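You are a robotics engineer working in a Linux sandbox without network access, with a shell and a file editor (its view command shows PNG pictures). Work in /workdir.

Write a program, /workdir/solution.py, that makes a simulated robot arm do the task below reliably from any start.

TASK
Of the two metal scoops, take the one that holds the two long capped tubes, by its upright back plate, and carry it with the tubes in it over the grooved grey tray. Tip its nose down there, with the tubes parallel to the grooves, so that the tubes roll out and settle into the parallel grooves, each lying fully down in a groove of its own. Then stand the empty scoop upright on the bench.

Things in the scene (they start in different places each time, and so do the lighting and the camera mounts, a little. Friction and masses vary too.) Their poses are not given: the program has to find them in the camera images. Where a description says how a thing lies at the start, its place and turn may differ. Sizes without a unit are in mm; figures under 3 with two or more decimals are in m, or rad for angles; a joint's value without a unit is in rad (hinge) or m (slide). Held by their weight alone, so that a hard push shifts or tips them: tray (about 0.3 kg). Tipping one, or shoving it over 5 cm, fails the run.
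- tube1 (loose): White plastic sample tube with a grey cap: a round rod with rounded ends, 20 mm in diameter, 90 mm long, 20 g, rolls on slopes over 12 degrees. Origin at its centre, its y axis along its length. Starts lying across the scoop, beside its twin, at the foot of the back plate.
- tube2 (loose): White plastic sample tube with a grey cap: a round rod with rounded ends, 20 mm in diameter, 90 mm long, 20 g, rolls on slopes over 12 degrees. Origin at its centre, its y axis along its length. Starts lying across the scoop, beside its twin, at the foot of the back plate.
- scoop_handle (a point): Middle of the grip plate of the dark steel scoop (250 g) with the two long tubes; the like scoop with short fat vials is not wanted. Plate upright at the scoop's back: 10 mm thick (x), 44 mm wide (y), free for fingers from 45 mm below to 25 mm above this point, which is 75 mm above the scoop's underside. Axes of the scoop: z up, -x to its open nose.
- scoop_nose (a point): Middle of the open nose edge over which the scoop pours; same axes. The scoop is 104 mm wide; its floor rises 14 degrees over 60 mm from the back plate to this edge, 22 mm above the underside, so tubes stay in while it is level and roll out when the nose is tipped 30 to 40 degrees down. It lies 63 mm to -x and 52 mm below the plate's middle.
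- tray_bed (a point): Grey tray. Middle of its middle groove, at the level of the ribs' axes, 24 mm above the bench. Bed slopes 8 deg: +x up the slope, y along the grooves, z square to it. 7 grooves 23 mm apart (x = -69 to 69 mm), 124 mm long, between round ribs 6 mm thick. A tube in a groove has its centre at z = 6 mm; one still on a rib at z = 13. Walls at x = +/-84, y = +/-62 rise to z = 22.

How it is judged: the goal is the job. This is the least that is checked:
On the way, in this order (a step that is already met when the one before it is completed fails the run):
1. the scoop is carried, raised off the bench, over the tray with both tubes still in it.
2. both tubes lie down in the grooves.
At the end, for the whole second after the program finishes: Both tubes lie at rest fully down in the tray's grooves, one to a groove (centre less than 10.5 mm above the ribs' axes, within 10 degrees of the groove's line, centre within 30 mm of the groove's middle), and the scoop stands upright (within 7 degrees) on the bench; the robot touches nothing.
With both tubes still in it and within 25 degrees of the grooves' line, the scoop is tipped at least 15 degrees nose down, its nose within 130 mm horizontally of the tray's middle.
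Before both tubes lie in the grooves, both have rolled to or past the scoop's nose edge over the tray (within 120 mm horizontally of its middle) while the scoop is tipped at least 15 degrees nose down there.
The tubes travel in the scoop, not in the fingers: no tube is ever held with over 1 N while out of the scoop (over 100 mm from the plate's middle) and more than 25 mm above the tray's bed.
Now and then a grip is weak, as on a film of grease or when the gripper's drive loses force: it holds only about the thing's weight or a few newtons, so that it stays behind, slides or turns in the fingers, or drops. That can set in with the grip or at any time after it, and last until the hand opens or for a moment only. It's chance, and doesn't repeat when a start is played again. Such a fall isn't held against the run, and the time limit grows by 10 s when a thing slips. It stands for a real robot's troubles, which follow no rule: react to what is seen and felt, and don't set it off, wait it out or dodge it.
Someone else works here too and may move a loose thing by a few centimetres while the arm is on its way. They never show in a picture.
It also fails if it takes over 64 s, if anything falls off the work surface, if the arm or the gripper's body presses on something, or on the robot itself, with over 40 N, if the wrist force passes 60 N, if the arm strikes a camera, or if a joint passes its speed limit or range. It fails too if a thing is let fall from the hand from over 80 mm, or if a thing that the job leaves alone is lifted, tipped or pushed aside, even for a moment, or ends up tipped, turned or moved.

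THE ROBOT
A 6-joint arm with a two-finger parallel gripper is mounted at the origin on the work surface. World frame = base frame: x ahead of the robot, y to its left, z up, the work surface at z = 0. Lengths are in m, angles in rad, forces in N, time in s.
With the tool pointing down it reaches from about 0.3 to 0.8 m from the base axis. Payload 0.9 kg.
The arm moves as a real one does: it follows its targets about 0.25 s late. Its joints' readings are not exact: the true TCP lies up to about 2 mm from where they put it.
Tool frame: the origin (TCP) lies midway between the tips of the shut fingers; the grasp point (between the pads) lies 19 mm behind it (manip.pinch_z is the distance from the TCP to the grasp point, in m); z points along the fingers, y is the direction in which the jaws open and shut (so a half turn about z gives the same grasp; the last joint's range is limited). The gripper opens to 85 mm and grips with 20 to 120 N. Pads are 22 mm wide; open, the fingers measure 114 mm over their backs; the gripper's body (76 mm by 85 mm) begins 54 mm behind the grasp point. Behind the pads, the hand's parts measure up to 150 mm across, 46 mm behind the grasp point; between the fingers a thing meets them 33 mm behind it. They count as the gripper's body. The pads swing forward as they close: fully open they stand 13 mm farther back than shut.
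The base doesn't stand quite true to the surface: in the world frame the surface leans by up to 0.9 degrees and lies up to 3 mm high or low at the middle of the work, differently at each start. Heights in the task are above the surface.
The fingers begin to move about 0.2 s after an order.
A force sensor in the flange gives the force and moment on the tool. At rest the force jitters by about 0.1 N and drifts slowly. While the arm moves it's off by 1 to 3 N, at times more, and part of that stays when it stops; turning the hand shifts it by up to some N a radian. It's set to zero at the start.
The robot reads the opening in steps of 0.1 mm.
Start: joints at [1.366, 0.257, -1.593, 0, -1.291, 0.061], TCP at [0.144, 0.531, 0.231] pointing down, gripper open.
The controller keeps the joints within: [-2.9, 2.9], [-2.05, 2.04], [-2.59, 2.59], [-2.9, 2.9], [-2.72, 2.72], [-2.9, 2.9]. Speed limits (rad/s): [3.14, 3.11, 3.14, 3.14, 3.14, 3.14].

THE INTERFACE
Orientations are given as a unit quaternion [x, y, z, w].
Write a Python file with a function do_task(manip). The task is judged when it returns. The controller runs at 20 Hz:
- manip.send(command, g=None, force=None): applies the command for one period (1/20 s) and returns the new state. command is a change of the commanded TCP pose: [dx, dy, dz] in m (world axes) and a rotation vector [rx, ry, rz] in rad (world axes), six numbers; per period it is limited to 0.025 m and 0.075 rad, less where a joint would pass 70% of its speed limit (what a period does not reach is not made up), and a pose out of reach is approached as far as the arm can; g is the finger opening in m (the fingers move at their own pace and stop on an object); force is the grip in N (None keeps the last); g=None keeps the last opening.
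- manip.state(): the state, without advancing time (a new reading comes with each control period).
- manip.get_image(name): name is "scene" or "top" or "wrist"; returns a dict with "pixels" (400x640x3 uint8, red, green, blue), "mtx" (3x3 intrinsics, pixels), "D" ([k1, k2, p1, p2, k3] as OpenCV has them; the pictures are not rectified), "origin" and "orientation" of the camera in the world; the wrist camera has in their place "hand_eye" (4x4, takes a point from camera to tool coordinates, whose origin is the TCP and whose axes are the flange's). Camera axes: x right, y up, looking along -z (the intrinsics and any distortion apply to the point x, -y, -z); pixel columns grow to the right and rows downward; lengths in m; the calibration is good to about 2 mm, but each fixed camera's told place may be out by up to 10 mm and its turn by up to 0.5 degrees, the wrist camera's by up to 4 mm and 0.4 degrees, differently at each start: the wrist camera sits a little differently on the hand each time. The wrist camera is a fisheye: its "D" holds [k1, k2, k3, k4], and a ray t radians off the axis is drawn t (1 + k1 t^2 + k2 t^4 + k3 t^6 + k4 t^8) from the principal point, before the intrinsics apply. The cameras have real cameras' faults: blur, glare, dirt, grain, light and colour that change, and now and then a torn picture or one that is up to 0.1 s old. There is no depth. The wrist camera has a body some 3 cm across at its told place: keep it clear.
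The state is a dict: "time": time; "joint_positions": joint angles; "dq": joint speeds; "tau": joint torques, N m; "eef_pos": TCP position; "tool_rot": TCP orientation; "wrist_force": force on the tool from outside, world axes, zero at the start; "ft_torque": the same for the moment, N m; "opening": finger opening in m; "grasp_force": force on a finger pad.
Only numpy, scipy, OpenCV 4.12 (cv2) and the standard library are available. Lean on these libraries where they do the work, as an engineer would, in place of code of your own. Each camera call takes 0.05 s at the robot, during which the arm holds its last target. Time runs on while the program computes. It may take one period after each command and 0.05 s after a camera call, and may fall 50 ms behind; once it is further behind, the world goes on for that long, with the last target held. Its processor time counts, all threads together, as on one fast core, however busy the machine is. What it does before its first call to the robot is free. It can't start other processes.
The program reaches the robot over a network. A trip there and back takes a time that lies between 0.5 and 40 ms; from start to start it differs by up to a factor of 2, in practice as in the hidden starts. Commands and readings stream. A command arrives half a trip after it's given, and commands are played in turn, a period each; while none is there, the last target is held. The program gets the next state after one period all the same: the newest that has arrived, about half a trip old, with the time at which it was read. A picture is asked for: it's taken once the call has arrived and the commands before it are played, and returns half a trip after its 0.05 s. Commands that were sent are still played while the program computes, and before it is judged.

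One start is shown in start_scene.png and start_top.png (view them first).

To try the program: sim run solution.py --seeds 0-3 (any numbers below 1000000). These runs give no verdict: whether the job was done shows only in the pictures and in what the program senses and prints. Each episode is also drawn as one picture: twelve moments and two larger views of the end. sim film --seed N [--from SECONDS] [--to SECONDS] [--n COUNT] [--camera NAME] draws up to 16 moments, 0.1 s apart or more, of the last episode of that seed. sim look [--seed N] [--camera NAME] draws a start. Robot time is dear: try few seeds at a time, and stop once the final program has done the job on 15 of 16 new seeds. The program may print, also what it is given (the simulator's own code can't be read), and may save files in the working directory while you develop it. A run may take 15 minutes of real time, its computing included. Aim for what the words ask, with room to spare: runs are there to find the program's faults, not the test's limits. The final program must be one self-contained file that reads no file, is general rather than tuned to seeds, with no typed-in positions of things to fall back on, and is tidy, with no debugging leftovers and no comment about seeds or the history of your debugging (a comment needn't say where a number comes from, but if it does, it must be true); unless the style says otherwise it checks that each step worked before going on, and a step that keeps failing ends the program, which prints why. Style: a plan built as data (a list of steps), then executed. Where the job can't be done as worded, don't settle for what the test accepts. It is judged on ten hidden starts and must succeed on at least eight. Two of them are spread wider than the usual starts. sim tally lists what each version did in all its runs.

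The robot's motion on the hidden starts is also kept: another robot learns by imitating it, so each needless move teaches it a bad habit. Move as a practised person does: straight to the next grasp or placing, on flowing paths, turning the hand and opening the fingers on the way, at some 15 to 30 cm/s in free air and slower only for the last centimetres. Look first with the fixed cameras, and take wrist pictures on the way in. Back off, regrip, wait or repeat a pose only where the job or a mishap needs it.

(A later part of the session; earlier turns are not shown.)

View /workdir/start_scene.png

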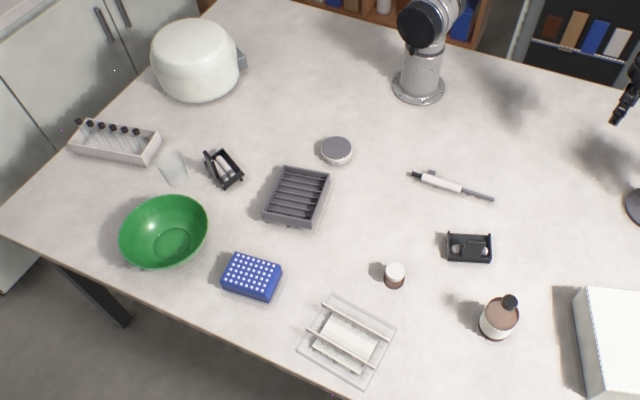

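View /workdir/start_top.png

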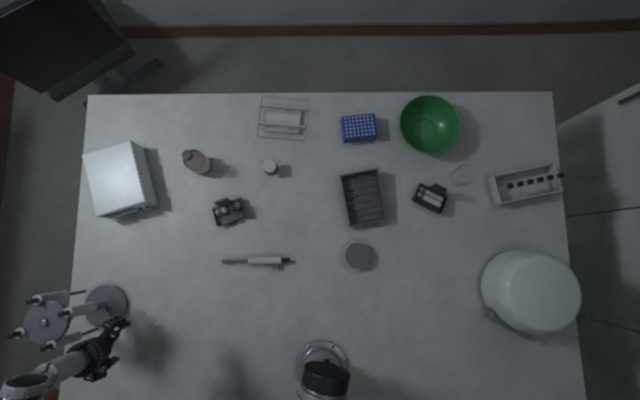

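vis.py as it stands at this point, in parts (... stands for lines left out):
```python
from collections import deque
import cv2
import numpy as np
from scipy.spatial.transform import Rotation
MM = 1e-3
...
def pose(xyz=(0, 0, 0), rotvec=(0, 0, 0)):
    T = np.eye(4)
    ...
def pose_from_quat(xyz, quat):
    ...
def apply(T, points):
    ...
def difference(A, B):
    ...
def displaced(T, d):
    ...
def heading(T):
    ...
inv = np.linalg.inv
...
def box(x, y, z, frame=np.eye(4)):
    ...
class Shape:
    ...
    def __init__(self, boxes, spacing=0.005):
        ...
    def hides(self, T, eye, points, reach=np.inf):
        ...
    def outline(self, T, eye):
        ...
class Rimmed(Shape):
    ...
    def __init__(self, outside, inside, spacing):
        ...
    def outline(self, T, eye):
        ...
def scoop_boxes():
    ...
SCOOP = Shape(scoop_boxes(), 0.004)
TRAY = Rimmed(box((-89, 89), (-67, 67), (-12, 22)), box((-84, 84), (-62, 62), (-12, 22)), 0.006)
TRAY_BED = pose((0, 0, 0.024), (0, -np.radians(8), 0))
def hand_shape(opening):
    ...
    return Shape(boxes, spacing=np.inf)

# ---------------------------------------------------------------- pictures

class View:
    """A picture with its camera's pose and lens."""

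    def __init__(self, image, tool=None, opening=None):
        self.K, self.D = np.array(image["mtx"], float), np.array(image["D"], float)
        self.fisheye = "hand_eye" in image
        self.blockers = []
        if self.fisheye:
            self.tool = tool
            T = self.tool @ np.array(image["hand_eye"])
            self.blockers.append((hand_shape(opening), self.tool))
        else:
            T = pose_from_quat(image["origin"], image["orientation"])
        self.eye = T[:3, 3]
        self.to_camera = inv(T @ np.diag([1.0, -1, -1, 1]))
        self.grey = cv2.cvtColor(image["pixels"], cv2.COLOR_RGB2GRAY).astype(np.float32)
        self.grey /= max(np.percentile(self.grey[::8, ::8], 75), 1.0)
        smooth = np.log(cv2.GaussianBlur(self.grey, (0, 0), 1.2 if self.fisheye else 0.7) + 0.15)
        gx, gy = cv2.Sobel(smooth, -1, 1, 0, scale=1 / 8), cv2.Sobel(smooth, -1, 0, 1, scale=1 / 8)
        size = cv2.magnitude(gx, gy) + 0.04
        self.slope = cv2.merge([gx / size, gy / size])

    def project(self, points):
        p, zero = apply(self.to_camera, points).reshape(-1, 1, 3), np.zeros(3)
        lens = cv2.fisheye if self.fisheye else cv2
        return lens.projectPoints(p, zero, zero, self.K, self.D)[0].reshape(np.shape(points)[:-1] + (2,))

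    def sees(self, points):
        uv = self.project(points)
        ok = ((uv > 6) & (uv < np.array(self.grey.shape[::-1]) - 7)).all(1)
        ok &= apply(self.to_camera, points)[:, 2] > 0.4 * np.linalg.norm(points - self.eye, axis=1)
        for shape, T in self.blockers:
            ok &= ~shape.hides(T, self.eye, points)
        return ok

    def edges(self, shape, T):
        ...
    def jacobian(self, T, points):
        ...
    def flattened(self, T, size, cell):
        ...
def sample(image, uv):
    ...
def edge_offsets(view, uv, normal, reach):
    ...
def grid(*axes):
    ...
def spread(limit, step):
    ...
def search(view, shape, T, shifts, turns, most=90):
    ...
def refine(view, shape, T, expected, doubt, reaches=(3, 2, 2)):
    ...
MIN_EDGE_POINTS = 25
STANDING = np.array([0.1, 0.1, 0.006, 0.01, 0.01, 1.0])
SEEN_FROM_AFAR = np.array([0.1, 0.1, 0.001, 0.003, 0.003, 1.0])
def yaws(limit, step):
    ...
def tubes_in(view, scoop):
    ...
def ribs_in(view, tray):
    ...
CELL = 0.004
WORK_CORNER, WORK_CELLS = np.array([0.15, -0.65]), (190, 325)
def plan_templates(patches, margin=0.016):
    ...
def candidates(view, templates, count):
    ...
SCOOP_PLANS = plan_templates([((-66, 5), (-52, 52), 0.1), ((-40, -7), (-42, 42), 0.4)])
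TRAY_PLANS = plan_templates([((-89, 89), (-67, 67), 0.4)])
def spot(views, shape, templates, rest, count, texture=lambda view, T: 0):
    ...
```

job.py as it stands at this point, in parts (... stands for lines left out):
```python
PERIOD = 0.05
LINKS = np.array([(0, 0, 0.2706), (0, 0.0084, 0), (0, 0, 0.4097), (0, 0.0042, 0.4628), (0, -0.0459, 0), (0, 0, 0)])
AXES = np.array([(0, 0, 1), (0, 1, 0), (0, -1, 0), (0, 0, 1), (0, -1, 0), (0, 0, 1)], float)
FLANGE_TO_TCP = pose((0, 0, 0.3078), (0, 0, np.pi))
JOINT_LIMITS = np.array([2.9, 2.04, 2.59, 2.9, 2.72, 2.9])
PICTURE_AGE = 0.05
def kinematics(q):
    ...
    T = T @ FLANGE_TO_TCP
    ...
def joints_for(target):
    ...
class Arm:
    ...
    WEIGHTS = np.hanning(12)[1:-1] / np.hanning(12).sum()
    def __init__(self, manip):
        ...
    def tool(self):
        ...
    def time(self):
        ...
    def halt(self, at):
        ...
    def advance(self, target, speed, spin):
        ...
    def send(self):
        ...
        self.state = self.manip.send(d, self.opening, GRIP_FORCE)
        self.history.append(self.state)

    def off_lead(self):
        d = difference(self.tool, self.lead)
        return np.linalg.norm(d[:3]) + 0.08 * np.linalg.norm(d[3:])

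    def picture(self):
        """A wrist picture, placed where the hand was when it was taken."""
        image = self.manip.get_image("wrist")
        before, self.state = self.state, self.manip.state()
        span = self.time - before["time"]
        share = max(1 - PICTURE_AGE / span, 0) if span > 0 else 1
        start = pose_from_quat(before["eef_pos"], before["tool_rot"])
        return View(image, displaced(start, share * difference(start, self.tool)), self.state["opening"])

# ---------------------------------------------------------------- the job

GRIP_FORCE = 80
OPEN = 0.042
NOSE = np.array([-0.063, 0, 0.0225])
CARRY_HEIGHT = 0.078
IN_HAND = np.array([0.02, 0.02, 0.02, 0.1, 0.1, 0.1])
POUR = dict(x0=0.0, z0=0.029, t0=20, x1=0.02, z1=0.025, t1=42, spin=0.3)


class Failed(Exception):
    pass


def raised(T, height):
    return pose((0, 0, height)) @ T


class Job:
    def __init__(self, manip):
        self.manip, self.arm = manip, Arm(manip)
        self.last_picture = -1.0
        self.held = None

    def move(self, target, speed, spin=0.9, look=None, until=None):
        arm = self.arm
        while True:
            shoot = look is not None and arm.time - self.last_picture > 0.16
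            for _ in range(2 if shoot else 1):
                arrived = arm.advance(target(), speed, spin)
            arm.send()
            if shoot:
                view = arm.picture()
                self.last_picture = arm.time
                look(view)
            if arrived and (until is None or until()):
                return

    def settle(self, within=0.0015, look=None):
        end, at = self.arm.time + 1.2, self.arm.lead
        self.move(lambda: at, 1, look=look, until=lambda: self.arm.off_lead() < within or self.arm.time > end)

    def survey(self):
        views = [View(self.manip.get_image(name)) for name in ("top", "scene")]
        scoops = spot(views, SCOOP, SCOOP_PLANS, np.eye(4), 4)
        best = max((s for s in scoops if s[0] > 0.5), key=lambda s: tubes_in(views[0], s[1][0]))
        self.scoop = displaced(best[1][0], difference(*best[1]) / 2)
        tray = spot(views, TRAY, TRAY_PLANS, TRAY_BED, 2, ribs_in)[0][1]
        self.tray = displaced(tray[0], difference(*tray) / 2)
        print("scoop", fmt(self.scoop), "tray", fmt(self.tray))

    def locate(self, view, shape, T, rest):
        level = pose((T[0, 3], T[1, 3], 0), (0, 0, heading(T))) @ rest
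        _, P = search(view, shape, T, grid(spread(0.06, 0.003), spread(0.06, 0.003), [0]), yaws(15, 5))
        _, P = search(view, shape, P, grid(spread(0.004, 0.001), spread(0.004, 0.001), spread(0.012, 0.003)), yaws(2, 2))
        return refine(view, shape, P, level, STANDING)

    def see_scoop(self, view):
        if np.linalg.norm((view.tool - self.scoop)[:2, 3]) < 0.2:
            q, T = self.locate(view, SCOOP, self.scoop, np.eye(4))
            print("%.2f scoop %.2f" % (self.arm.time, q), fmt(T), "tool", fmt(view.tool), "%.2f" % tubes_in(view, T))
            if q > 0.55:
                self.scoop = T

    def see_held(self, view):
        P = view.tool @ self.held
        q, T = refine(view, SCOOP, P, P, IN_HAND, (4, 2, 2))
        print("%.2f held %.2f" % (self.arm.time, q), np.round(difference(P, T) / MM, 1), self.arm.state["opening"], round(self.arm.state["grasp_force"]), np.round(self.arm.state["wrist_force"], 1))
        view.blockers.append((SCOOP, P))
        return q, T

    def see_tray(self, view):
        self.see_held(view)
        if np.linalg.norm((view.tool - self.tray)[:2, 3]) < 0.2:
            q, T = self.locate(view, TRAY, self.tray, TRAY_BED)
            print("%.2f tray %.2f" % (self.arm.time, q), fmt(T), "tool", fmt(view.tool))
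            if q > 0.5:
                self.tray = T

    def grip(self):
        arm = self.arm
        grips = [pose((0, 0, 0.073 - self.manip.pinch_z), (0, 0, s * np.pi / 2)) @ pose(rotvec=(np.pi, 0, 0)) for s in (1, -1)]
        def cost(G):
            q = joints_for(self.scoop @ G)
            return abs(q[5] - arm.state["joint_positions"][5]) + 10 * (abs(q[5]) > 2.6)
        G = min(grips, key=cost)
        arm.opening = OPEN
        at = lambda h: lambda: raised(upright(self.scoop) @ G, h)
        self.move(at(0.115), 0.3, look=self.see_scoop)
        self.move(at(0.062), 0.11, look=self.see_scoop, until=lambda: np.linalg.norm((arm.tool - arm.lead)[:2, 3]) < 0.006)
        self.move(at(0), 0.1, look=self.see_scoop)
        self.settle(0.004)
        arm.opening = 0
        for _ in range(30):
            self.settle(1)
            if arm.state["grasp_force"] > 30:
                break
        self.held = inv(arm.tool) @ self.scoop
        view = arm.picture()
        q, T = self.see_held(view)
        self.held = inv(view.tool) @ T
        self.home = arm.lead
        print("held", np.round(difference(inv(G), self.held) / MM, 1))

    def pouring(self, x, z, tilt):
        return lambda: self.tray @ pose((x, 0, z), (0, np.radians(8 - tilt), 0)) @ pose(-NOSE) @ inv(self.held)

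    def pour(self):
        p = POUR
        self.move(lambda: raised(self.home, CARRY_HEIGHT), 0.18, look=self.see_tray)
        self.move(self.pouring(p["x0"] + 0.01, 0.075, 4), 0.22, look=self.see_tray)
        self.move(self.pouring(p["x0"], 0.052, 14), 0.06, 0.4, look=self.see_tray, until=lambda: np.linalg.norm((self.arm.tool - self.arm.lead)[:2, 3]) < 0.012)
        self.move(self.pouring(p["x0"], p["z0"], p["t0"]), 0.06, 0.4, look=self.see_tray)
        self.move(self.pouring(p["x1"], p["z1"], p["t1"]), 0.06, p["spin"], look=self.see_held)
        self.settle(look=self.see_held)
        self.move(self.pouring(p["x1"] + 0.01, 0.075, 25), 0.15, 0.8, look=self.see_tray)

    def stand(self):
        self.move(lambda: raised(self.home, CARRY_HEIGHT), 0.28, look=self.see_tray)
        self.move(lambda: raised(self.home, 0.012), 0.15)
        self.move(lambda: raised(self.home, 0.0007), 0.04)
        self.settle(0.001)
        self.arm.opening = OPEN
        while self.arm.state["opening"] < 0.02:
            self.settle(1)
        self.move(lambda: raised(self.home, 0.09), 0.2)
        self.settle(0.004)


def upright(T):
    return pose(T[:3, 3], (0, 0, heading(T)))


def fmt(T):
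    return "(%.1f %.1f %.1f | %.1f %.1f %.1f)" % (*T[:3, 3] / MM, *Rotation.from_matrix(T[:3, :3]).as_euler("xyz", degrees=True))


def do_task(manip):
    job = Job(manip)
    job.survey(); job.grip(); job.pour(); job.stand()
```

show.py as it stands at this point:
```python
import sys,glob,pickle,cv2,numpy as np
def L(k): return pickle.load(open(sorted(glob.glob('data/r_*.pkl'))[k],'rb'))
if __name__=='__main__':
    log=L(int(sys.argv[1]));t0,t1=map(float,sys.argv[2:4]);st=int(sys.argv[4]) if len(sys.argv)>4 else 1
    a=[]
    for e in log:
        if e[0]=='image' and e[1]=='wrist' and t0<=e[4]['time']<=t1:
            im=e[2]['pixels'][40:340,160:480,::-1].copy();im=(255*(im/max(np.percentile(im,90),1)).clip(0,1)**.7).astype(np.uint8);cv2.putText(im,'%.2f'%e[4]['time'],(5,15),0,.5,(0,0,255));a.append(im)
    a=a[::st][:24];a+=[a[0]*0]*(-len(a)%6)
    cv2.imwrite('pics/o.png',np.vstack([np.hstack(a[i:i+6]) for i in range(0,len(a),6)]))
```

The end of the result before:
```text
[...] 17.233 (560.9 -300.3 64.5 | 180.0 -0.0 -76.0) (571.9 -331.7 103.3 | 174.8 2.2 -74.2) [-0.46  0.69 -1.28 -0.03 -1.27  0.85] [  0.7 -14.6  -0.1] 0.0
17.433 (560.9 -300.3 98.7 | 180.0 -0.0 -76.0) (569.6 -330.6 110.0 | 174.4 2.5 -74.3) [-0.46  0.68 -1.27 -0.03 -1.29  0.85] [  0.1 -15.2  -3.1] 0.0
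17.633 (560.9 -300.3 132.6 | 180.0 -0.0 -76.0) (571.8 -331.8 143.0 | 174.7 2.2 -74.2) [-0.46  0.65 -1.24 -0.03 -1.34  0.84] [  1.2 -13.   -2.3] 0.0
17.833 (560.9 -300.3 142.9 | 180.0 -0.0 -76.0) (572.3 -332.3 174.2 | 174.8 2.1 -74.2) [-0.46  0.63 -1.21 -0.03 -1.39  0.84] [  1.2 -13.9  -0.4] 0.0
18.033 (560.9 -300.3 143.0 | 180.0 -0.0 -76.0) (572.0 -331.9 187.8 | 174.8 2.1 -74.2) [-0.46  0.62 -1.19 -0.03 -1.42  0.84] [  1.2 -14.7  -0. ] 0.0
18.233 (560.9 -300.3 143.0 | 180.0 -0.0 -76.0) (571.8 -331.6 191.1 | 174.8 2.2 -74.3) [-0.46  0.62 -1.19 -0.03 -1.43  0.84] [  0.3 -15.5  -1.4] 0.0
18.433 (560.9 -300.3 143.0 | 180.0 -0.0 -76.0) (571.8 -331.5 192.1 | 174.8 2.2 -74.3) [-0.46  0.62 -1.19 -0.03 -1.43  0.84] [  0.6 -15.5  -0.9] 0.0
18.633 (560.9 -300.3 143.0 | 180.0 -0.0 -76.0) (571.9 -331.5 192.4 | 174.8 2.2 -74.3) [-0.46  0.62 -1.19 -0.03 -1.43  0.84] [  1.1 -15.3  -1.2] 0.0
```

```bash
cd /workdir; python3 - <<'E'
s=open('vis.py').read()
a=s.index("    def __init__(self, image, tool=None");b=s.index("        self.grey = cv2.cvtColor")
s=s[:a]+'''    def __init__(self, image, opening=None):
        self.K, self.D = np.array(image["mtx"], float), np.array(image["D"], float)
        self.fisheye = "hand_eye" in image
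        if self.fisheye:
            self.mount, self.carried = np.array(image["hand_eye"]), [(hand_shape(opening), np.eye(4))]
        else:
            self.mount, self.carried = pose_from_quat(image["origin"], image["orientation"]), []
        self.place(np.eye(4))
'''+s[b:]
s=s.replace('''    def project(self, points):''','''    def place(self, base):
        """Put what the camera is mounted on at this pose."""
        T = base @ self.mount
        self.base, self.eye, self.to_camera = base, T[:3, 3], inv(T @ np.diag([1.0, -1, -1, 1]))

    def project(self, points):''')
s=s.replace('''        for shape, T in self.blockers:
            ok &= ~shape.hides(T, self.eye, points)''','''        for shape, T in self.carried:
            ok &= ~shape.hides(self.base @ T, self.eye, points)''')
open('vis.py','w').write(s)
s=open('job.py').read()
a=s.index("    def picture(self)")
s=s[:a]+'''    def picture(self):
        """A wrist picture, placed where the hand was when it was asked for."""
        before, asked_at = self.state, self.tool
        image = self.manip.get_image("wrist")
        self.state = self.manip.state()
        view = View(image, self.state["opening"])
        view.place(asked_at)
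        moved = difference(asked_at, self.tool) / max(self.time - before["time"], PERIOD)
        view.speed = np.linalg.norm(moved[:3]) + 0.1 * np.linalg.norm(moved[3:])
        return view

# ---------------------------------------------------------------- the job

GRIP_FORCE = 80
OPEN = 0.042
NOSE = np.array([-0.063, 0, 0.0225])
CARRY_HEIGHT = 0.078
JUST_GRIPPED = np.array([0.002, 0.004, 0.0003, 0.003, 0.003, 0.005])
IN_HAND = np.array([0.004, 0.0002, 0.01, 0.002, 0.03, 0.002])


class Failed(Exception):
    pass


def raised(T, height):
    return pose((0, 0, height)) @ T


class Sighting:
    """The running estimate of where a thing stands on the bench."""

    def __init__(self, shape, rest, T):
        self.shape, self.rest, self.pose = shape, rest, T
        self.doubt, self.seen_at = 0.012, -np.inf

    def update(self, view, time):
        level = pose((*self.pose[:2, 3], 0), (0, 0, heading(self.pose))) @ self.rest
        _, T = search(view, self.shape, self.pose, grid(spread(0.06, 0.003), spread(0.06, 0.003), [0]), yaws(15, 5))
        _, T = search(view, self.shape, T, grid(spread(0.004, 0.001), spread(0.004, 0.001), spread(0.012, 0.003)), yaws(2, 2))
        fit, T = refine(view, self.shape, T, level, STANDING)
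        print("%.2f %s %.2f n%d v%.2f" % (time, "scoop" if self.shape is SCOOP else "tray", fit, len(view.edges(self.shape, T)[0]), view.speed), fmt(T), "tool", fmt(view.base))  # DBG
        if fit < 0.65:
            return False
        change, noise = difference(self.pose, T), 0.001 + 0.08 * view.speed
        gap = np.linalg.norm(change[:3]) + 0.05 * np.linalg.norm(change[3:])
        doubt = gap if gap > 2 * (self.doubt + noise) else self.doubt + 0.0005
        gain = doubt ** 2 / (doubt ** 2 + noise ** 2)
        self.pose, self.doubt, self.seen_at = displaced(self.pose, gain * change), doubt * np.sqrt(1 - gain), time
        return True


class Job:
    def __init__(self, manip):
        self.manip, self.arm = manip, Arm(manip)
        self.last_picture = -1.0
        self.held = None

    def move(self, target, speed, spin=0.9, look=None, until=None, near=np.inf):
        arm = self.arm
        while True:
            shoot = look is not None and arm.time - self.last_picture > 0.16 and np.linalg.norm((target() - arm.tool)[:3, 3]) < near
            for _ in range(2 if shoot else 1):
                arrived = arm.advance(target(), speed, spin)
            arm.send()
            if shoot:
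                view = arm.picture()
                self.last_picture = arm.time
                look(view)
            if arrived and (until is None or until()):
                return

    def settle(self, within=0.0015, look=None):
        end, at = self.arm.time + 1.2, self.arm.lead
        self.move(lambda: at, 1, look=look, until=lambda: self.arm.off_lead() < within or self.arm.time > end)

    def survey(self):
        views = [View(self.manip.get_image(name)) for name in ("top", "scene")]
        scoops = spot(views, SCOOP, SCOOP_PLANS, np.eye(4), 4)
        best = max((s for s in scoops if s[0] > 0.5), key=lambda s: tubes_in(views[0], s[1][0]))
        self.scoop = Sighting(SCOOP, np.eye(4), displaced(best[1][0], difference(*best[1]) / 2))
        tray = spot(views, TRAY, TRAY_PLANS, TRAY_BED, 2, ribs_in)[0][1]
        self.tray = Sighting(TRAY, TRAY_BED, displaced(tray[0], difference(*tray) / 2))
        print("scoop", fmt(self.scoop.pose), "tray", fmt(self.tray.pose))

    def see_scoop(self, view):
        self.scoop.update(view, self.arm.time)

    def see_held(self, view, doubt=IN_HAND):
        base = view.base
        view.place(np.eye(4))
        q, T = refine(view, SCOOP, self.held, self.held, doubt, (4, 2, 2))
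        print("%.2f held %.2f" % (self.arm.time, q), np.round(difference(self.held, T) / MM, 1), self.arm.state["opening"], round(self.arm.state["grasp_force"]), np.round(self.arm.state["wrist_force"], 1), "tilt %.1f" % np.degrees(np.arccos(-base[2,2])))
        view.place(base)
        view.carried.append((SCOOP, self.held))
        return q, T

    def see_tray(self, view):
        self.see_held(view)
        if np.linalg.norm((view.base - self.tray.pose)[:2, 3]) < 0.16:
            self.tray.update(view, self.arm.time)

    def grip(self):
        arm = self.arm
        grips = [pose((0, 0, 0.073 - self.manip.pinch_z), (0, 0, s * np.pi / 2)) @ pose(rotvec=(np.pi, 0, 0)) for s in (1, -1)]
        def cost(G):
            qs = np.array([joints_for(T @ G) for T in (self.scoop.pose, self.tipped(*POUR[-1][:3]))])
            print(np.round(qs, 2))
            margin = (JOINT_LIMITS - np.abs(qs))[:, 5].min()
            return abs(qs[0, 5] - arm.state["joint_positions"][5]) + 30 * max(0.4 - margin, 0)
        G = min(grips, key=cost)
        arm.opening = OPEN
        at = lambda h: lambda: raised(upright(self.scoop.pose) @ G, h)
        self.move(at(0.115), 0.3, look=self.see_scoop, near=0.17)
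        self.move(at(0.062), 0.11, look=self.see_scoop, until=lambda: np.linalg.norm((arm.tool - arm.lead)[:2, 3]) < 0.006)
        self.move(at(0), 0.1, look=self.see_scoop)
        self.settle(0.006)
        arm.opening = 0
        for _ in range(30):
            self.settle(1)
            if arm.state["grasp_force"] > 30:
                break
        self.held = inv(G)
        self.held[:3, 3] = (inv(arm.tool) @ self.scoop.pose)[:3, 3]
        self.held = self.see_held(arm.picture(), JUST_GRIPPED)[1]
        self.home = arm.lead
        print("held", np.round(difference(inv(G), self.held) / MM, 1))

    def tipped(self, x, z, tilt):
        return self.tray.pose @ pose((x * MM, 0, z * MM), (0, np.radians(8 - tilt), 0)) @ pose(-NOSE)

    def pouring(self, x, z, tilt):
        return lambda: self.tipped(x, z, tilt) @ inv(self.held)

    def pour(self):
        self.move(lambda: raised(self.home, CARRY_HEIGHT), 0.18, look=self.see_tray)
        self.move(self.pouring(-10, 78, 0), 0.24, look=self.see_tray)
        self.move(self.pouring(-15, 56, 6), 0.06, 0.4, look=self.see_tray, until=lambda: np.linalg.norm((self.arm.tool - self.arm.lead)[:2, 3]) < 0.008)
        for x, z, tilt, speed, spin in POUR:
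            self.move(self.pouring(x, z, tilt), speed, spin, look=self.see_tray if tilt < 13 else self.see_held)
        self.settle(0.004, look=self.see_held)
        self.move(self.pouring(25, 75, 20), 0.15, 0.8, look=self.see_held)

    def stand(self):
        self.move(lambda: raised(self.home, CARRY_HEIGHT), 0.28, look=self.see_held)
        self.move(lambda: raised(self.home, 0.012), 0.15, look=self.see_held)
        self.move(lambda: raised(self.home, 0.0007), 0.04)
        self.settle(0.001)
        print("down", np.round(difference(self.home, self.arm.tool) / MM, 1), np.round(self.arm.state["wrist_force"], 1))
        self.arm.opening = OPEN
        while self.arm.state["opening"] < 0.02:
            self.settle(1)
        self.move(lambda: raised(self.home, 0.07), 0.2)
        self.settle(0.004)
        self.see_scoop(self.arm.picture())


POUR = [(-16, 32, 11, 0.06, 0.4), (-16, 29, 18, 0.06, 0.4), (26, 26, 35, 0.08, 0.4)]

'''+s[s.index("def upright("):]
open('job.py','w').write(s)
E
cat > tubes.py <<'E'
import sys
from show import *
# wrist pictures through the pour, one row per run
rows=[]
for k in range(-int(sys.argv[1]),0):
    log=L(k);a=[];up=False
    from scipy.spatial.transform import Rotation as R
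    for e in log:
        if e[0]=='image' and e[1]=='wrist':
            t=np.degrees(np.arccos(-R.from_quat(e[3]['tool_rot']).as_matrix()[2,2]));up|=t>14
            if up and len(a)<7:
                side=R.from_quat(e[3]['tool_rot']).as_matrix()[0,1]>0
                x=170 if side else 300
                im=e[2]['pixels'][100:310,x:x+240,::-1].copy();im=(255*(im/max(np.percentile(im,95),1)).clip(0,1)**.7).astype(np.uint8);cv2.putText(im,'%.2f %.0f'%(e[4]['time'],t),(5,15),0,.5,(0,0,255));a.append(im)
    a+=[np.zeros((210,240,3),np.uint8)]*(7-len(a))
    im=log[-1][2]['pixels'][110:320,190:430,::-1];a.append((255*(im/np.percentile(im,95)).clip(0,1)).astype(np.uint8))
    rows.append(np.hstack(a))
cv2.imwrite('pics/o.png',np.vstack(rows))
E
cat vis.py job.py wrap.py > dev.py; sim run dev.py --seeds 0-3 > out.txt; cat out.txt; python3 tubes.py 4
```

View /workdir/pics/o.png

```text
seed 0: ran (17.4 s, 0.82 s of it while the program computed)
  peaks (forces smoothed over 0.04 s; joint_speed as a share of its limit): {'wrist_N': 6.33, 'joint_speed': 0.4}
  printed:
    scoop (558.6 -305.6 -0.1 | 0.0 -0.0 13.4) tray (444.9 75.7 23.9 | 0.0 -8.0 -16.8)
    [[-0.45  0.63 -1.49  0.   -1.02 -2.25]
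     [ 0.36  0.01 -2.38 -1.   -0.43 -0.06]]
    [[-0.45  0.63 -1.49  0.   -1.02  0.89]
     [ 0.36  0.01 -2.38 -1.   -0.43  3.09]]
    4.08 scoop 0.00 n0 v0.33 (558.6 -305.6 -0.1 | 0.0 -0.0 13.4) tool (495.4 -174.4 182.2 | 179.7 0.1 99.1)
    4.38 scoop 0.91 n54 v0.26 (564.5 -306.4 -1.1 | -0.0 0.0 13.4) tool (534.2 -253.4 176.2 | 179.8 0.2 101.7)
    4.68 scoop 0.93 n81 v0.11 (566.3 -310.2 -1.1 | 0.1 -0.2 13.7) tool (553.5 -297.4 158.1 | -180.0 -0.0 103.1)
    4.99 scoop 0.96 n109 v0.07 (565.8 -309.2 -0.9 | 0.1 -0.3 13.7) tool (560.6 -305.2 131.1 | 179.9 0.1 103.5)
    5.29 scoop 0.94 n111 v0.05 (565.8 -309.0 -1.0 | 0.1 -0.3 13.6) tool (563.0 -307.3 116.2 | 180.0 -0.0 103.6)
    5.60 scoop 0.93 n107 v0.09 (566.0 -309.0 -6.5 | 0.1 -0.4 13.6) tool (564.0 -308.1 95.4 | 180.0 -0.0 103.6)
    6.55 held 0.86 [-0.4  1.4 -0.1  0.6  0.2 -2.3] 0.009072 81 [-4.2 -0.1  6.6] tilt 0.1
    held [-0.6  1.2  2.   0.6  0.2 -2.3]
    6.65 held 0.94 [ 0.1  0.1 -1.3  0.3 -4.5  0. ] 0.009072 81 [-4.2 -0.1  6.2] tilt 0.1
    6.96 held 0.95 [ 0.1  0.1 -1.1  0.3 -3.8  0. ] 0.009072 79 [-5.2 -0.6 -3.9] tilt 0.1
    7.26 held 0.93 [ 0.1  0.1 -0.8  0.3  1.4  0.1] 0.009072 79 [-4.3  0.3 -3.4] tilt 0.2
    7.57 held 0.93 [ 0.1  0.1 -0.9  0.3  2.   0.1] 0.009072 79 [-2.9 -0.7 -3.7] tilt 0.3
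    7.87 held 0.93 [ 0.2  0.1 -0.9  0.3  2.1  0.1] 0.009072 79 [-2.6 -0.3 -1.7] tilt 0.1
    8.18 held 0.90 [ 0.3  0.1 -0.8  0.3  5.2  0.2] 0.009072 79 [-3.6  0.7 -2.4] tilt 0.1
    8.47 held 0.93 [ 0.4  0.1 -0.8  0.2  6.5  0.2] 0.009072 79 [-2.7 -1.3 -1.9] tilt 0.1
    8.78 held 0.90 [ 0.6  0.1 -2.2  0.1 13.   0.1] 0.009072 79 [ 1.9 -0.2 -2.4] tilt 0.1
    8.78 tray 0.67 n166 v0.28 (444.6 77.6 19.1 | 0.2 -7.8 -16.1) tool (504.1 -17.6 136.0 | 179.9 -0.1 79.7)
    9.08 held 0.95 [ 0.4  0.1 -1.2  0.3  5.2  0.2] 0.009072 79 [-1.6 -0.4 -1.5] tilt 0.8
    9.08 tray 0.89 n111 v0.15 (444.0 73.1 18.3 | 0.0 -8.0 -16.4) tool (489.8 44.9 133.9 | 179.2 -0.2 74.7)
    9.38 held 0.75 [ 0.5  0.  -1.1  0.   9.9  0.1] 0.009072 79 [ 0.1  0.2 -2.8] tilt 4.3
    9.38 tray 0.72 n134 v0.06 (450.1 69.6 22.5 | -0.5 -8.0 -16.2) tool (481.7 64.2 123.5 | 175.7 -0.2 73.3)
    9.69 held 0.72 [ 0.5  0.  -0.7 -0.  10.4  0. ] 0.009072 79 [ 0.7 -0.4 -2.5] tilt 6.4
    9.99 held 0.67 [-0.1  0.1  6.2  0.1  8.7 -0. ] 0.009072 79 [-0.8  0.8 -3.4] tilt 10.0
    10.30 held 0.72 [ 0.4  0.1 -1.8  0.1 11.3 -0. ] 0.009072 79 [ 0.7 -0.4 -2.3] tilt 15.3
    10.60 held 0.54 [ 0.1  0.1  0.4  0.1 11.7 -0.1] 0.009072 79 [ 0.7 -0.3 -2.6] tilt 20.7
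    10.91 held 0.75 [-0.1  0.  -1.1  0.1  2.9 -0.1] 0.008928 88 [ 1.4 -0.4 -3.2] tilt 27.2
    11.21 held 0.75 [-0.2  0.1 -1.2  0.2  1.9  0.1] 0.008928 88 [-0.4  0.7 -3.6] tilt 33.1
    11.52 held 0.75 [-0.2  0.1 -1.4  0.3  0.1  0.1] 0.008928 88 [-0.4  0.1 -3.9] tilt 34.6
    11.82 held 0.75 [-0.1  0.1 -1.3  0.3  1.8  0.1] 0.008928 88 [-0.7 -0.3 -3. ] tilt 31.5
    12.12 held 0.85 [-0.   0.1 -1.   0.3  2.1  0.1] 0.008928 88 [ 0.9 -0.1 -3.1] tilt 26.3
    12.43 held 0.90 [ 0.1  0.1 -1.6  0.3  4.   0.2] 0.008928 88 [-1.   2.  -2.7] tilt 20.8
    12.72 held 0.89 [ 0.1  0.1 -1.3  0.3  6.5  0.2] 0.008928 88 [-1.7  0.3 -1.8] tilt 15.9
    13.03 held 0.89 [ 0.   0.1 -0.4  0.3  2.6  0.1] 0.008928 88 [-1.6  0.1 -1.7] tilt 10.8
    13.33 held 0.90 [-0.1  0.1 -0.3  0.3  1.3  0. ] 0.008928 88 [-2.5 -0.1 -1.3] tilt 4.7
    down [ 0.3  0.2  1.5  1.  -0.1 -0. ] [-4.3 -0.2 -2.4]
    15.99 scoop 0.97 n114 v0.02 (567.0 -308.5 -1.3 | 0.2 -0.3 13.6) tool (565.6 -308.8 119.5 | 180.0 -0.0 103.6)
    LOG /workdir/data/r_1799215227592597888.pkl
seed 1: ran (17.7 s, 0.68 s of it while the program computed)
  peaks (forces smoothed over 0.04 s; joint_speed as a share of its limit): {'wrist_N': 11.05, 'joint_speed': 0.31}
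  printed:
    scoop (428.8 -303.3 -0.2 | 0.0 -0.0 -0.2) tray (592.9 19.1 23.9 | -0.0 -8.0 15.8)
    [[-0.55  0.4  -1.83  0.   -0.9  -2.12]
     [ 0.03  0.29 -1.93  0.41 -0.35 -2.16]]
    [[-0.55  0.4  -1.83  0.   -0.9   1.02]
     [ 0.03  0.29 -1.93  0.41 -0.35  0.98]]
    3.98 scoop 0.99 n171 v0.38 (430.0 -311.1 0.5 | -0.1 -0.1 -0.4) tool (382.9 -166.0 181.5 | -179.9 -0.1 -63.7)
    4.29 scoop 0.96 n213 v0.33 (430.7 -310.6 1.5 | -0.0 -0.1 -0.3) tool (409.3 -243.4 176.1 | -179.9 -0.1 -79.0)
    4.59 scoop 0.98 n126 v0.13 (431.8 -313.7 -6.7 | -0.1 -0.1 -1.2) tool (425.2 -293.5 161.7 | -179.9 -0.1 -88.5)
    4.90 scoop 0.92 n106 v0.09 (430.1 -305.7 0.2 | 0.1 0.0 -0.6) tool (431.0 -304.4 135.1 | -179.8 -0.2 -90.1)
    5.20 scoop 0.93 n86 v0.04 (429.9 -305.0 -0.5 | 0.1 0.0 -0.5) tool (430.7 -308.1 116.6 | -180.0 -0.1 -90.6)
    5.50 scoop 0.90 n82 v0.08 (429.7 -305.0 -1.1 | 0.1 0.0 -0.8) tool (430.9 -309.0 101.3 | -179.9 -0.1 -90.7)
    6.51 held 0.87 [-0.6 -0.2 -0.  -0.1  0.   0.9] 0.009072 80 [-5.5  8.  11.3] tilt 0.1
    held [-0.9  0.1  1.1 -0.1  0.   0.9]
    6.61 held 0.87 [-0.3 -0.   2.5 -0.  -8.9  0.1] 0.009072 80 [-5.7  8.1 11.1] tilt 0.1
    6.92 held 0.86 [ -0.2   0.    2.7  -0.  -10.3   0.1] 0.009072 79 [-7.9  8.5 -5.3] tilt 0.1
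    7.22 held 0.75 [ -0.3  -0.    3.6  -0.  -11.2  -0. ] 0.009072 79 [-6.9  7.7 -4.4] tilt 0.2
    7.53 held 0.74 [ -0.3  -0.    3.7  -0.  -13.2  -0. ] 0.009072 79 [-9.   5.6 -3.6] tilt 0.2
    7.83 held 0.81 [ -0.3   0.    4.   -0.  -11.5   0.2] 0.009072 79 [-9.6  8.7 -0.9] tilt 0.2
    8.12 held 0.79 [ -0.3   0.    3.9  -0.  -13.1   0.2] 0.009072 79 [-6.5  6.5 -3.5] tilt 0.4
    8.43 held 0.80 [ -0.3   0.    4.   -0.  -11.7   0.2] 0.009072 79 [-7.3  6.8 -3.6] tilt 0.4
    8.43 tray 0.00 n0 v0.26 (592.9 19.1 23.9 | -0.0 -8.0 15.8) tool (548.9 -112.7 136.3 | -179.7 -0.2 -81.0)
    8.73 held 0.80 [ -0.3   0.    3.9  -0.  -11.2   0.2] 0.009072 78 [-6.9  5.4 -4.1] tilt 0.4
    8.73 tray 0.38 n37 v0.25 (550.5 1.1 25.4 | -0.2 -8.0 13.1) tool (586.5 -50.5 136.8 | -179.7 -0.2 -77.9)
    9.04 held 0.80 [ -0.1   0.    1.1   0.  -20.1   0.2] 0.009072 78 [-7.4  6.4 -4.8] tilt 0.6
    9.04 tray 0.76 n95 v0.15 (593.4 15.4 23.0 | 0.4 -7.9 15.6) tool (619.2 5.6 134.6 | -179.4 -0.2 -75.2)
    9.34 held 0.80 [  0.3  -0.   -2.8  -0.  -13.8   0.1] 0.009072 79 [-8.5  5.8 -3.1] tilt 3.7
    9.34 tray 0.99 n136 v0.05 (593.2 14.8 23.1 | 0.1 -8.0 15.8) tool (628.9 25.9 121.0 | -176.3 -0.0 -74.3)
    9.64 held 0.85 [ -0.2   0.    2.5   0.  -18.3   0.2] 0.009072 78 [-8.2  5.9 -3.5] tilt 6.6
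    9.95 held 0.81 [  0.1  -0.   -1.4  -0.  -16.    0.1] 0.009072 79 [-8.  6. -5.] tilt 10.6
    10.25 held 0.89 [ -0.2   0.    2.7   0.  -20.8   0.2] 0.009072 78 [-8.5  6.2 -4.6] tilt 16.3
    10.56 held 0.89 [  0.5  -0.1  -5.7  -0.  -16.   -0.1] 0.009072 81 [-9.2  5.4 -6.2] tilt 22.4
    10.86 held 0.82 [ -0.3  -0.1   3.8   0.  -22.6  -0.1] 0.009072 84 [-9.3  7.1 -5. ] tilt 29.2
    11.17 held 0.82 [ -0.3  -0.1   2.8   0.  -23.   -0.1] 0.009072 85 [-9.1  5.5 -5.9] tilt 33.8
    11.47 held 0.79 [ -0.3  -0.1   3.7   0.  -20.4  -0. ] 0.009072 85 [-8.6  5.7 -7.2] tilt 34.7
    11.77 held 0.76 [  0.2  -0.1  -2.7  -0.  -13.4  -0.1] 0.009072 85 [-8.6  6.9 -5.2] tilt 30.0
    12.07 held 0.89 [ -0.3  -0.1   4.2   0.  -18.1  -0.2] 0.009072 86 [-6.8  8.7 -7.3] tilt 21.0
    12.38 held 0.86 [ -0.3  -0.    4.5   0.  -15.2  -0.2] 0.009072 86 [-8.3  6.4 -4.5] tilt 15.7
    12.68 held 0.86 [ -0.4  -0.1   4.7   0.  -15.4  -0.2] 0.009072 85 [-8.5  7.1 -2.4] tilt 11.5
    12.98 held 0.86 [ -0.4  -0.1   4.8   0.  -16.3  -0.2] 0.009072 85 [-5.9  5.3 -2.7] tilt 7.4
    13.29 held 0.83 [ -0.4  -0.    4.9   0.  -13.9  -0.1] 0.009072 85 [-6.4  8.6 -2.6] tilt 3.4
    down [ 0.3  0.2  1.6 -1.4 -0.5  0. ] [-7.2  9.2  1.7]
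    16.29 scoop 0.85 n110 v0.02 (432.8 -305.1 -0.2 | 0.0 -0.0 -0.3) tool (430.1 -305.6 120.8 | -180.0 -0.1 -90.5)
    LOG /workdir/data/r_1799215228082658158.pkl
seed 2: ran (17.53 s, 0.6 s of it while the program computed)
  peaks (forces smoothed over 0.04 s; joint_speed as a share of its limit): {'wrist_N': 6.77, 'joint_speed': 0.35}; upsets: ['tray was moved 19 mm at 8.6 s']
  printed:
    scoop (505.8 -297.6 -0.2 | 0.0 -0.0 -17.3) tray (496.8 83.3 23.8 | 0.0 -8.0 -14.0)
    [[-0.48  0.52 -1.65  0.   -0.97 -1.74]
     [ 0.32  0.12 -2.26 -0.97 -0.38 -0.16]]
    [[-0.48  0.52 -1.65  0.   -0.97  1.4 ]
     [ 0.32  0.12 -2.26 -0.97 -0.38  2.98]]
    3.76 scoop 0.00 n0 v0.32 (505.8 -297.6 -0.2 | 0.0 -0.0 -17.3) tool (448.5 -162.6 182.8 | 179.8 -0.0 73.1)
    4.07 scoop 0.89 n54 v0.25 (498.8 -307.3 -5.2 | -0.0 -0.0 -17.3) tool (484.4 -243.9 176.6 | 179.6 0.0 72.8)
    4.37 scoop 0.93 n76 v0.11 (498.7 -312.1 -6.0 | 0.1 -0.3 -17.4) tool (501.7 -289.4 158.3 | 179.9 0.0 72.7)
    4.67 scoop 0.95 n88 v0.08 (498.7 -311.5 -5.2 | 0.1 -0.4 -17.3) tool (506.2 -298.7 130.7 | 179.8 0.0 72.7)
    4.97 scoop 0.97 n94 v0.02 (498.8 -310.9 -6.0 | 0.2 -0.6 -17.1) tool (502.4 -304.5 115.7 | 180.0 -0.0 72.7)
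    5.28 scoop 0.97 n114 v0.02 (498.9 -310.3 -6.3 | 0.2 -0.7 -17.0) tool (500.6 -308.1 112.5 | 180.0 -0.1 72.7)
    5.58 scoop 0.97 n115 v0.08 (498.9 -310.2 -6.0 | 0.2 -0.7 -17.0) tool (500.0 -309.2 99.6 | 180.0 -0.1 72.7)
    6.64 held 0.89 [-0.3  0.3 -0.1  0.3  0.3 -1.4] 0.009072 81 [-0.3 -0.6  6.9] tilt 0.1
    held [-0.6 -0.   0.9  0.3  0.3 -1.4]
    6.74 held 0.86 [ -0.2   0.1   3.3   0.3 -15.   -0.1] 0.009072 81 [-0.3 -0.7  6.9] tilt 0.1
    7.04 held 0.86 [ -0.2   0.1   3.4   0.3 -14.8  -0.1] 0.009072 80 [-0.1  0.5 -5.2] tilt 0.1
    7.35 held 0.85 [ -0.2   0.1   3.4   0.3 -15.1  -0.1] 0.009072 80 [-1.4 -0.3 -4. ] tilt 0.2
    7.65 held 0.85 [ -0.3   0.1   3.4   0.3 -15.4  -0.1] 0.009072 80 [-0.2 -2.9 -3.3] tilt 0.4
    7.96 held 0.85 [ -0.3   0.1   3.2   0.3 -15.6  -0.1] 0.009072 80 [-1.3 -1.2 -2.8] tilt 0.1
    8.26 held 0.85 [ -0.3   0.1   3.5   0.3 -13.2  -0.1] 0.009072 80 [ 0.  -1.2 -4.7] tilt 0.1
    8.57 held 0.83 [ -0.3   0.1   3.5   0.3 -13.8  -0.1] 0.009072 80 [ 0.8 -1.9 -4.5] tilt 0.1
    8.87 held 0.80 [-0.3  0.1  3.8  0.3 -4.6 -0.1] 0.009072 80 [-0.5 -1.2 -2.8] tilt 0.1
    8.87 tray 0.76 n165 v0.24 (508.7 66.1 21.8 | 0.1 -8.0 -13.8) tool (529.1 -12.9 132.7 | -180.0 -0.1 75.2)
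    9.18 held 0.82 [-0.3  0.1  3.9  0.3 -7.6 -0.1] 0.009072 80 [ 1.2  0.5 -3.2] tilt 0.5
    9.18 tray 1.00 n109 v0.16 (508.6 64.7 22.3 | 0.1 -8.0 -14.0) tool (534.0 50.7 133.9 | 179.6 -0.2 75.7)
    9.47 held 0.79 [  0.6   0.1  -7.3   0.2 -10.1  -0.2] 0.009072 80 [ 0.5 -0.3 -3.2] tilt 3.7
    9.47 tray 0.77 n99 v0.05 (508.8 62.5 21.2 | -0.4 -8.0 -14.0) tool (535.6 69.5 121.2 | 176.3 -0.0 75.9)
    9.78 held 0.71 [ -0.4   0.1   3.7   0.2 -13.7  -0.2] 0.009072 80 [-0.7 -0.5 -3. ] tilt 6.3
    9.78 tray 0.67 n98 v0.06 (508.5 61.2 22.9 | -0.1 -8.0 -12.8) tool (538.2 66.5 114.5 | 173.7 -0.1 75.9)
    10.08 held 0.74 [  0.    0.1  -5.2   0.2 -11.7  -0.1] 0.009072 80 [ 0.1 -0.3 -3.3] tilt 9.4
    10.38 held 0.69 [ -0.9   0.1   3.    0.2 -16.5  -0. ] 0.009072 80 [-0.5  0.3 -2.6] tilt 13.6
    10.69 held 0.72 [ -1.    0.1   3.3   0.2 -21.5   0. ] 0.009072 80 [ 1.1  1.1 -2.9] tilt 19.4
    10.99 held 0.71 [ -1.2   0.1   3.8   0.1 -22.4  -0. ] 0.009072 84 [-0.2 -0.7 -2.6] tilt 26.1
    11.30 held 0.63 [ -1.1   0.1   3.5   0.2 -21.1   0.1] 0.009072 84 [-0.9  0.  -1.7] tilt 32.2
    11.60 held 0.62 [ -1.    0.1   3.4   0.2 -16.8   0.2] 0.009072 84 [-0.7 -0.1 -2.3] tilt 34.5
    11.91 held 0.65 [ -1.    0.1   3.6   0.2 -16.9   0.1] 0.009072 84 [-0.3 -0.2 -2.1] tilt 32.6
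    12.21 held 0.67 [ -0.9   0.1   4.1   0.3 -10.8   0.1] 0.009072 84 [ 0.8 -0.7 -2.7] tilt 27.9
    12.52 held 0.79 [-0.8  0.1  3.8  0.3 -8.4  0. ] 0.009072 84 [ 1.2 -2.  -3.5] tilt 21.0
    12.82 held 0.79 [-0.5  0.1  3.9  0.2 -8.6 -0.1] 0.009072 84 [ 0.3  2.6 -1.5] tilt 13.5
    13.12 held 0.79 [ -0.5   0.1   4.3   0.3 -11.   -0.1] 0.009072 84 [ 0.4  0.9 -1.5] tilt 7.6
    13.43 held 0.82 [ -0.4   0.1   4.1   0.3 -14.3  -0.1] 0.009072 84 [-0.4 -1.  -2.6] tilt 3.0
    down [ 0.   0.2  1.4  1.4  1.6 -0. ] [ 0.3  0.  -2.7]
    16.13 scoop 0.97 n114 v0.02 (500.7 -310.8 -6.1 | 0.3 -0.7 -17.4) tool (498.9 -310.3 115.4 | -179.9 -0.0 73.0)
    LOG /workdir/data/r_1799215227439197942.pkl
seed 3: stopped at 4.98 s: the force at the wrist passed 60 N (4.98 s, 0.63 s of it while the program computed)
  peaks (forces smoothed over 0.04 s; joint_speed as a share of its limit): {'wrist_N': 60.51, 'joint_speed': 0.48}; upsets: ['tray was moved 25 mm at 2.9 s']
  printed:
    scoop (585.7 -253.5 -0.2 | 0.0 -0.0 -17.1) tray (512.1 -10.2 23.9 | 0.0 -8.0 2.9)
    [[-0.36  0.63 -1.49  0.   -1.03 -1.63]
     [ 0.04  0.11 -2.19  0.02 -0.23 -1.59]]
    [[-0.36  0.63 -1.49  0.   -1.03  1.51]
     [ 0.04  0.11 -2.19  0.02 -0.23  1.55]]
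    4.34 scoop 0.88 n147 v0.29 (588.4 -252.8 -5.2 | 0.1 -0.2 -16.3) tool (446.7 61.8 101.1 | -157.3 7.7 -142.4)
    4.64 scoop 0.90 n146 v0.21 (586.3 -251.3 -4.4 | 0.2 -0.3 -16.5) tool (469.9 25.3 62.4 | -152.9 8.5 -130.2)
    4.95 scoop 0.96 n132 v0.10 (586.2 -250.4 -9.4 | 0.4 -0.3 -16.6) tool (478.9 8.4 31.8 | -152.1 8.5 -125.5)
seed 0 drawn, picture: /workdir/pics/film_22_0.png
seed 1 drawn, picture: /workdir/pics/film_22_1.png
seed 2 drawn, picture: /workdir/pics/film_22_2.png
seed 3 drawn, picture: /workdir/pics/film_22_3.png
4 run
```

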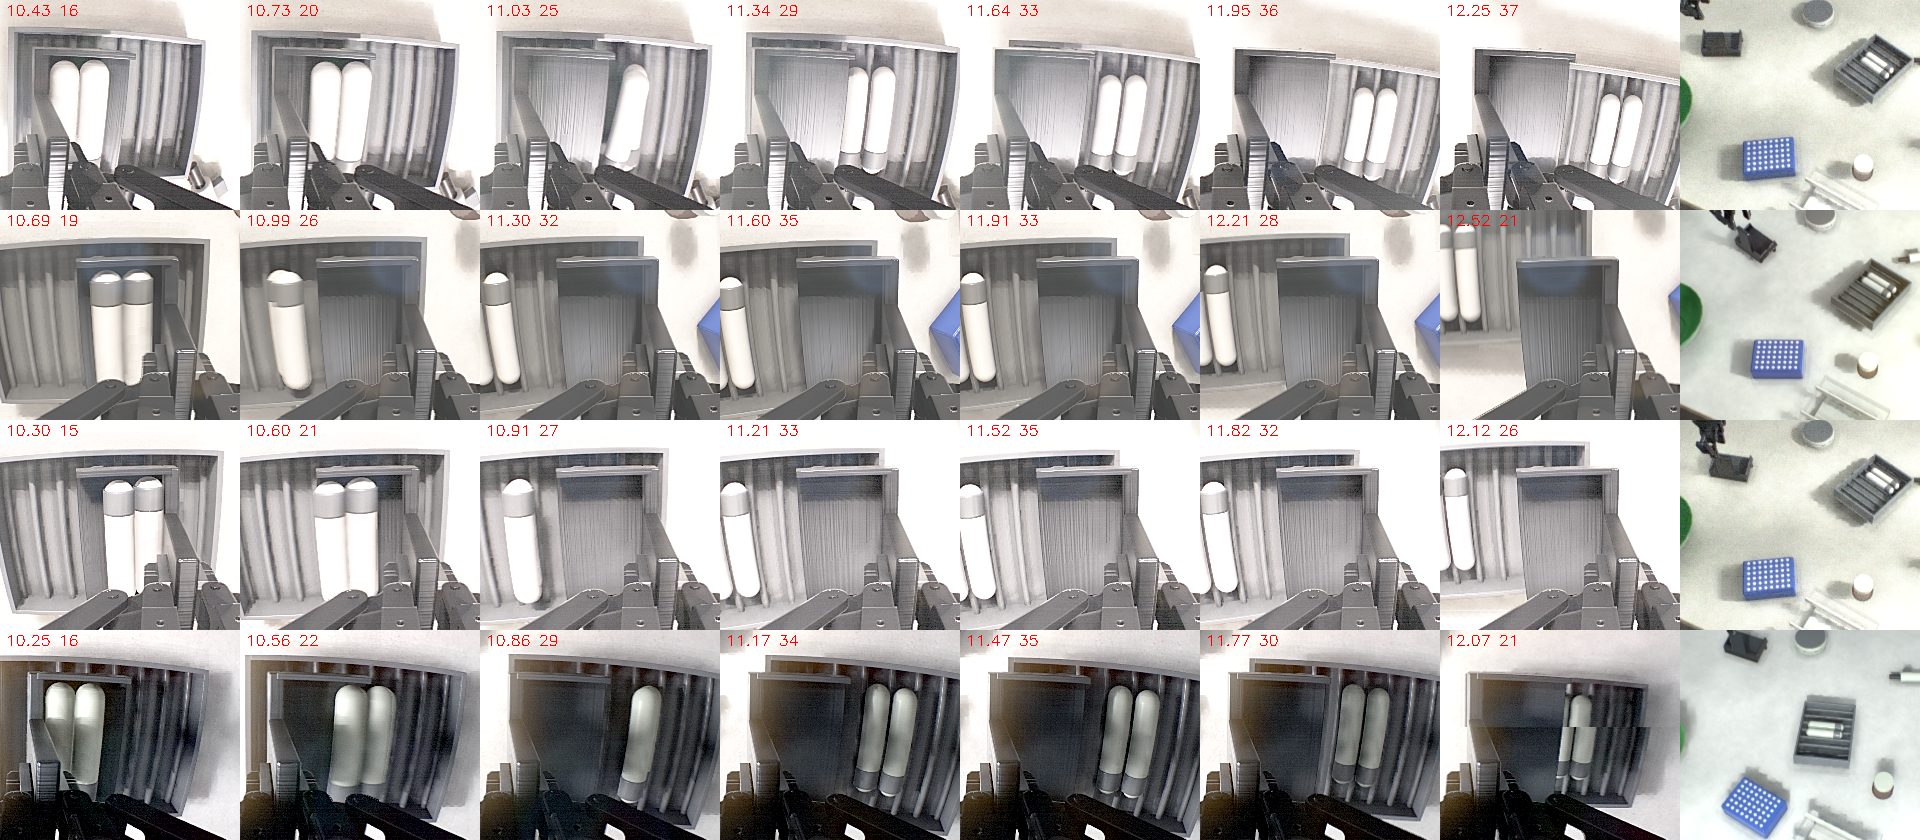

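```bash
cd /workdir; cat > t3.py <<'E'
from show import *
exec(open('vis.py').read()+open('job.py').read())
def views(k,t0,t1):
    for e in L(k):
        if e[0]=='image' and e[1]=='wrist' and t0<e[4]['time']<t1:
            v=View(e[2],e[4]['opening']);v.place(pose_from_quat(e[3]['eef_pos'],e[3]['tool_rot']));v.px=e[2]['pixels'];v.t=e[4]['time'];yield v
def draw(v,items,x0=150,y0=110,w=320,h=220,z=2):
    im=cv2.resize(v.px[y0:y0+h,x0:x0+w,::-1],None,fx=z,fy=z,interpolation=cv2.INTER_CUBIC);im=(255*(im/np.percentile(im,95)).clip(0,1)**.8).astype(np.uint8)
    for sh,T in items:
        p,n=v.edges(sh,T)
        if len(p):
          for q in v.project(apply(T,p)): cv2.circle(im,tuple(np.round((q-[x0,y0]+.5)*z-.5).astype(int)),1,(0,0,255),-1)
    return im
def P(x,y,z,a,b,c): return pose(np.array([x,y,z])*MM,Rotation.from_euler('xyz',[a,b,c],degrees=True).as_rotvec())
if __name__=='__main__':
  out=[]
  for k,S,Tr in((-2,P(565.8,-309,-1,.1,-.3,13.6),P(447,71,21,0,-8,-16.3)),(-3,P(498.9,-310.3,-6,.2,-.7,-17),P(508.6,64,22,0,-8,-14)),(-1,P(429.8,-305,-.8,0,0,-.6),P(593.2,14.8,23.1,0,-8,15.8))):
    v=next(views(k,6.4,6.7));H=inv(v.base)@S;v.place(np.eye(4));q,H=refine(v,SCOOP,H,H,JUST_GRIPPED,(4,2,2));out.append(draw(v,[(SCOOP,H)],240,130,213,147,3)[:440,:639].repeat(1,0));out[-1]=cv2.resize(out[-1],(640,440))
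    for v in views(k,9.0,9.6):
        v.carried.append((SCOOP,H));s=Sighting(TRAY,TRAY_BED,Tr);s.doubt=1;s.update(v,0);out.append(draw(v,[(TRAY,s.pose)],190))
  cv2.imwrite('pics/o.png',np.vstack([np.hstack(out[i:i+3]) for i in(0,3,6)]))
E
python3 t3.py
```

View /workdir/pics/o.png

```text
Traceback (most recent call last):
  File "/workdir/t3.py", line 20, in <module>
    v.carried.append((SCOOP,H));s=Sighting(TRAY,TRAY_BED,Tr);s.doubt=1;s.update(v,0);out.append(draw(v,[(TRAY,s.pose)],190))
                                                                       ~~~~~~~~^^^^^
  File "<string>", line 455, in update
AttributeError: 'View' object has no attribute 'speed'. Did you mean: 'sees'?
```

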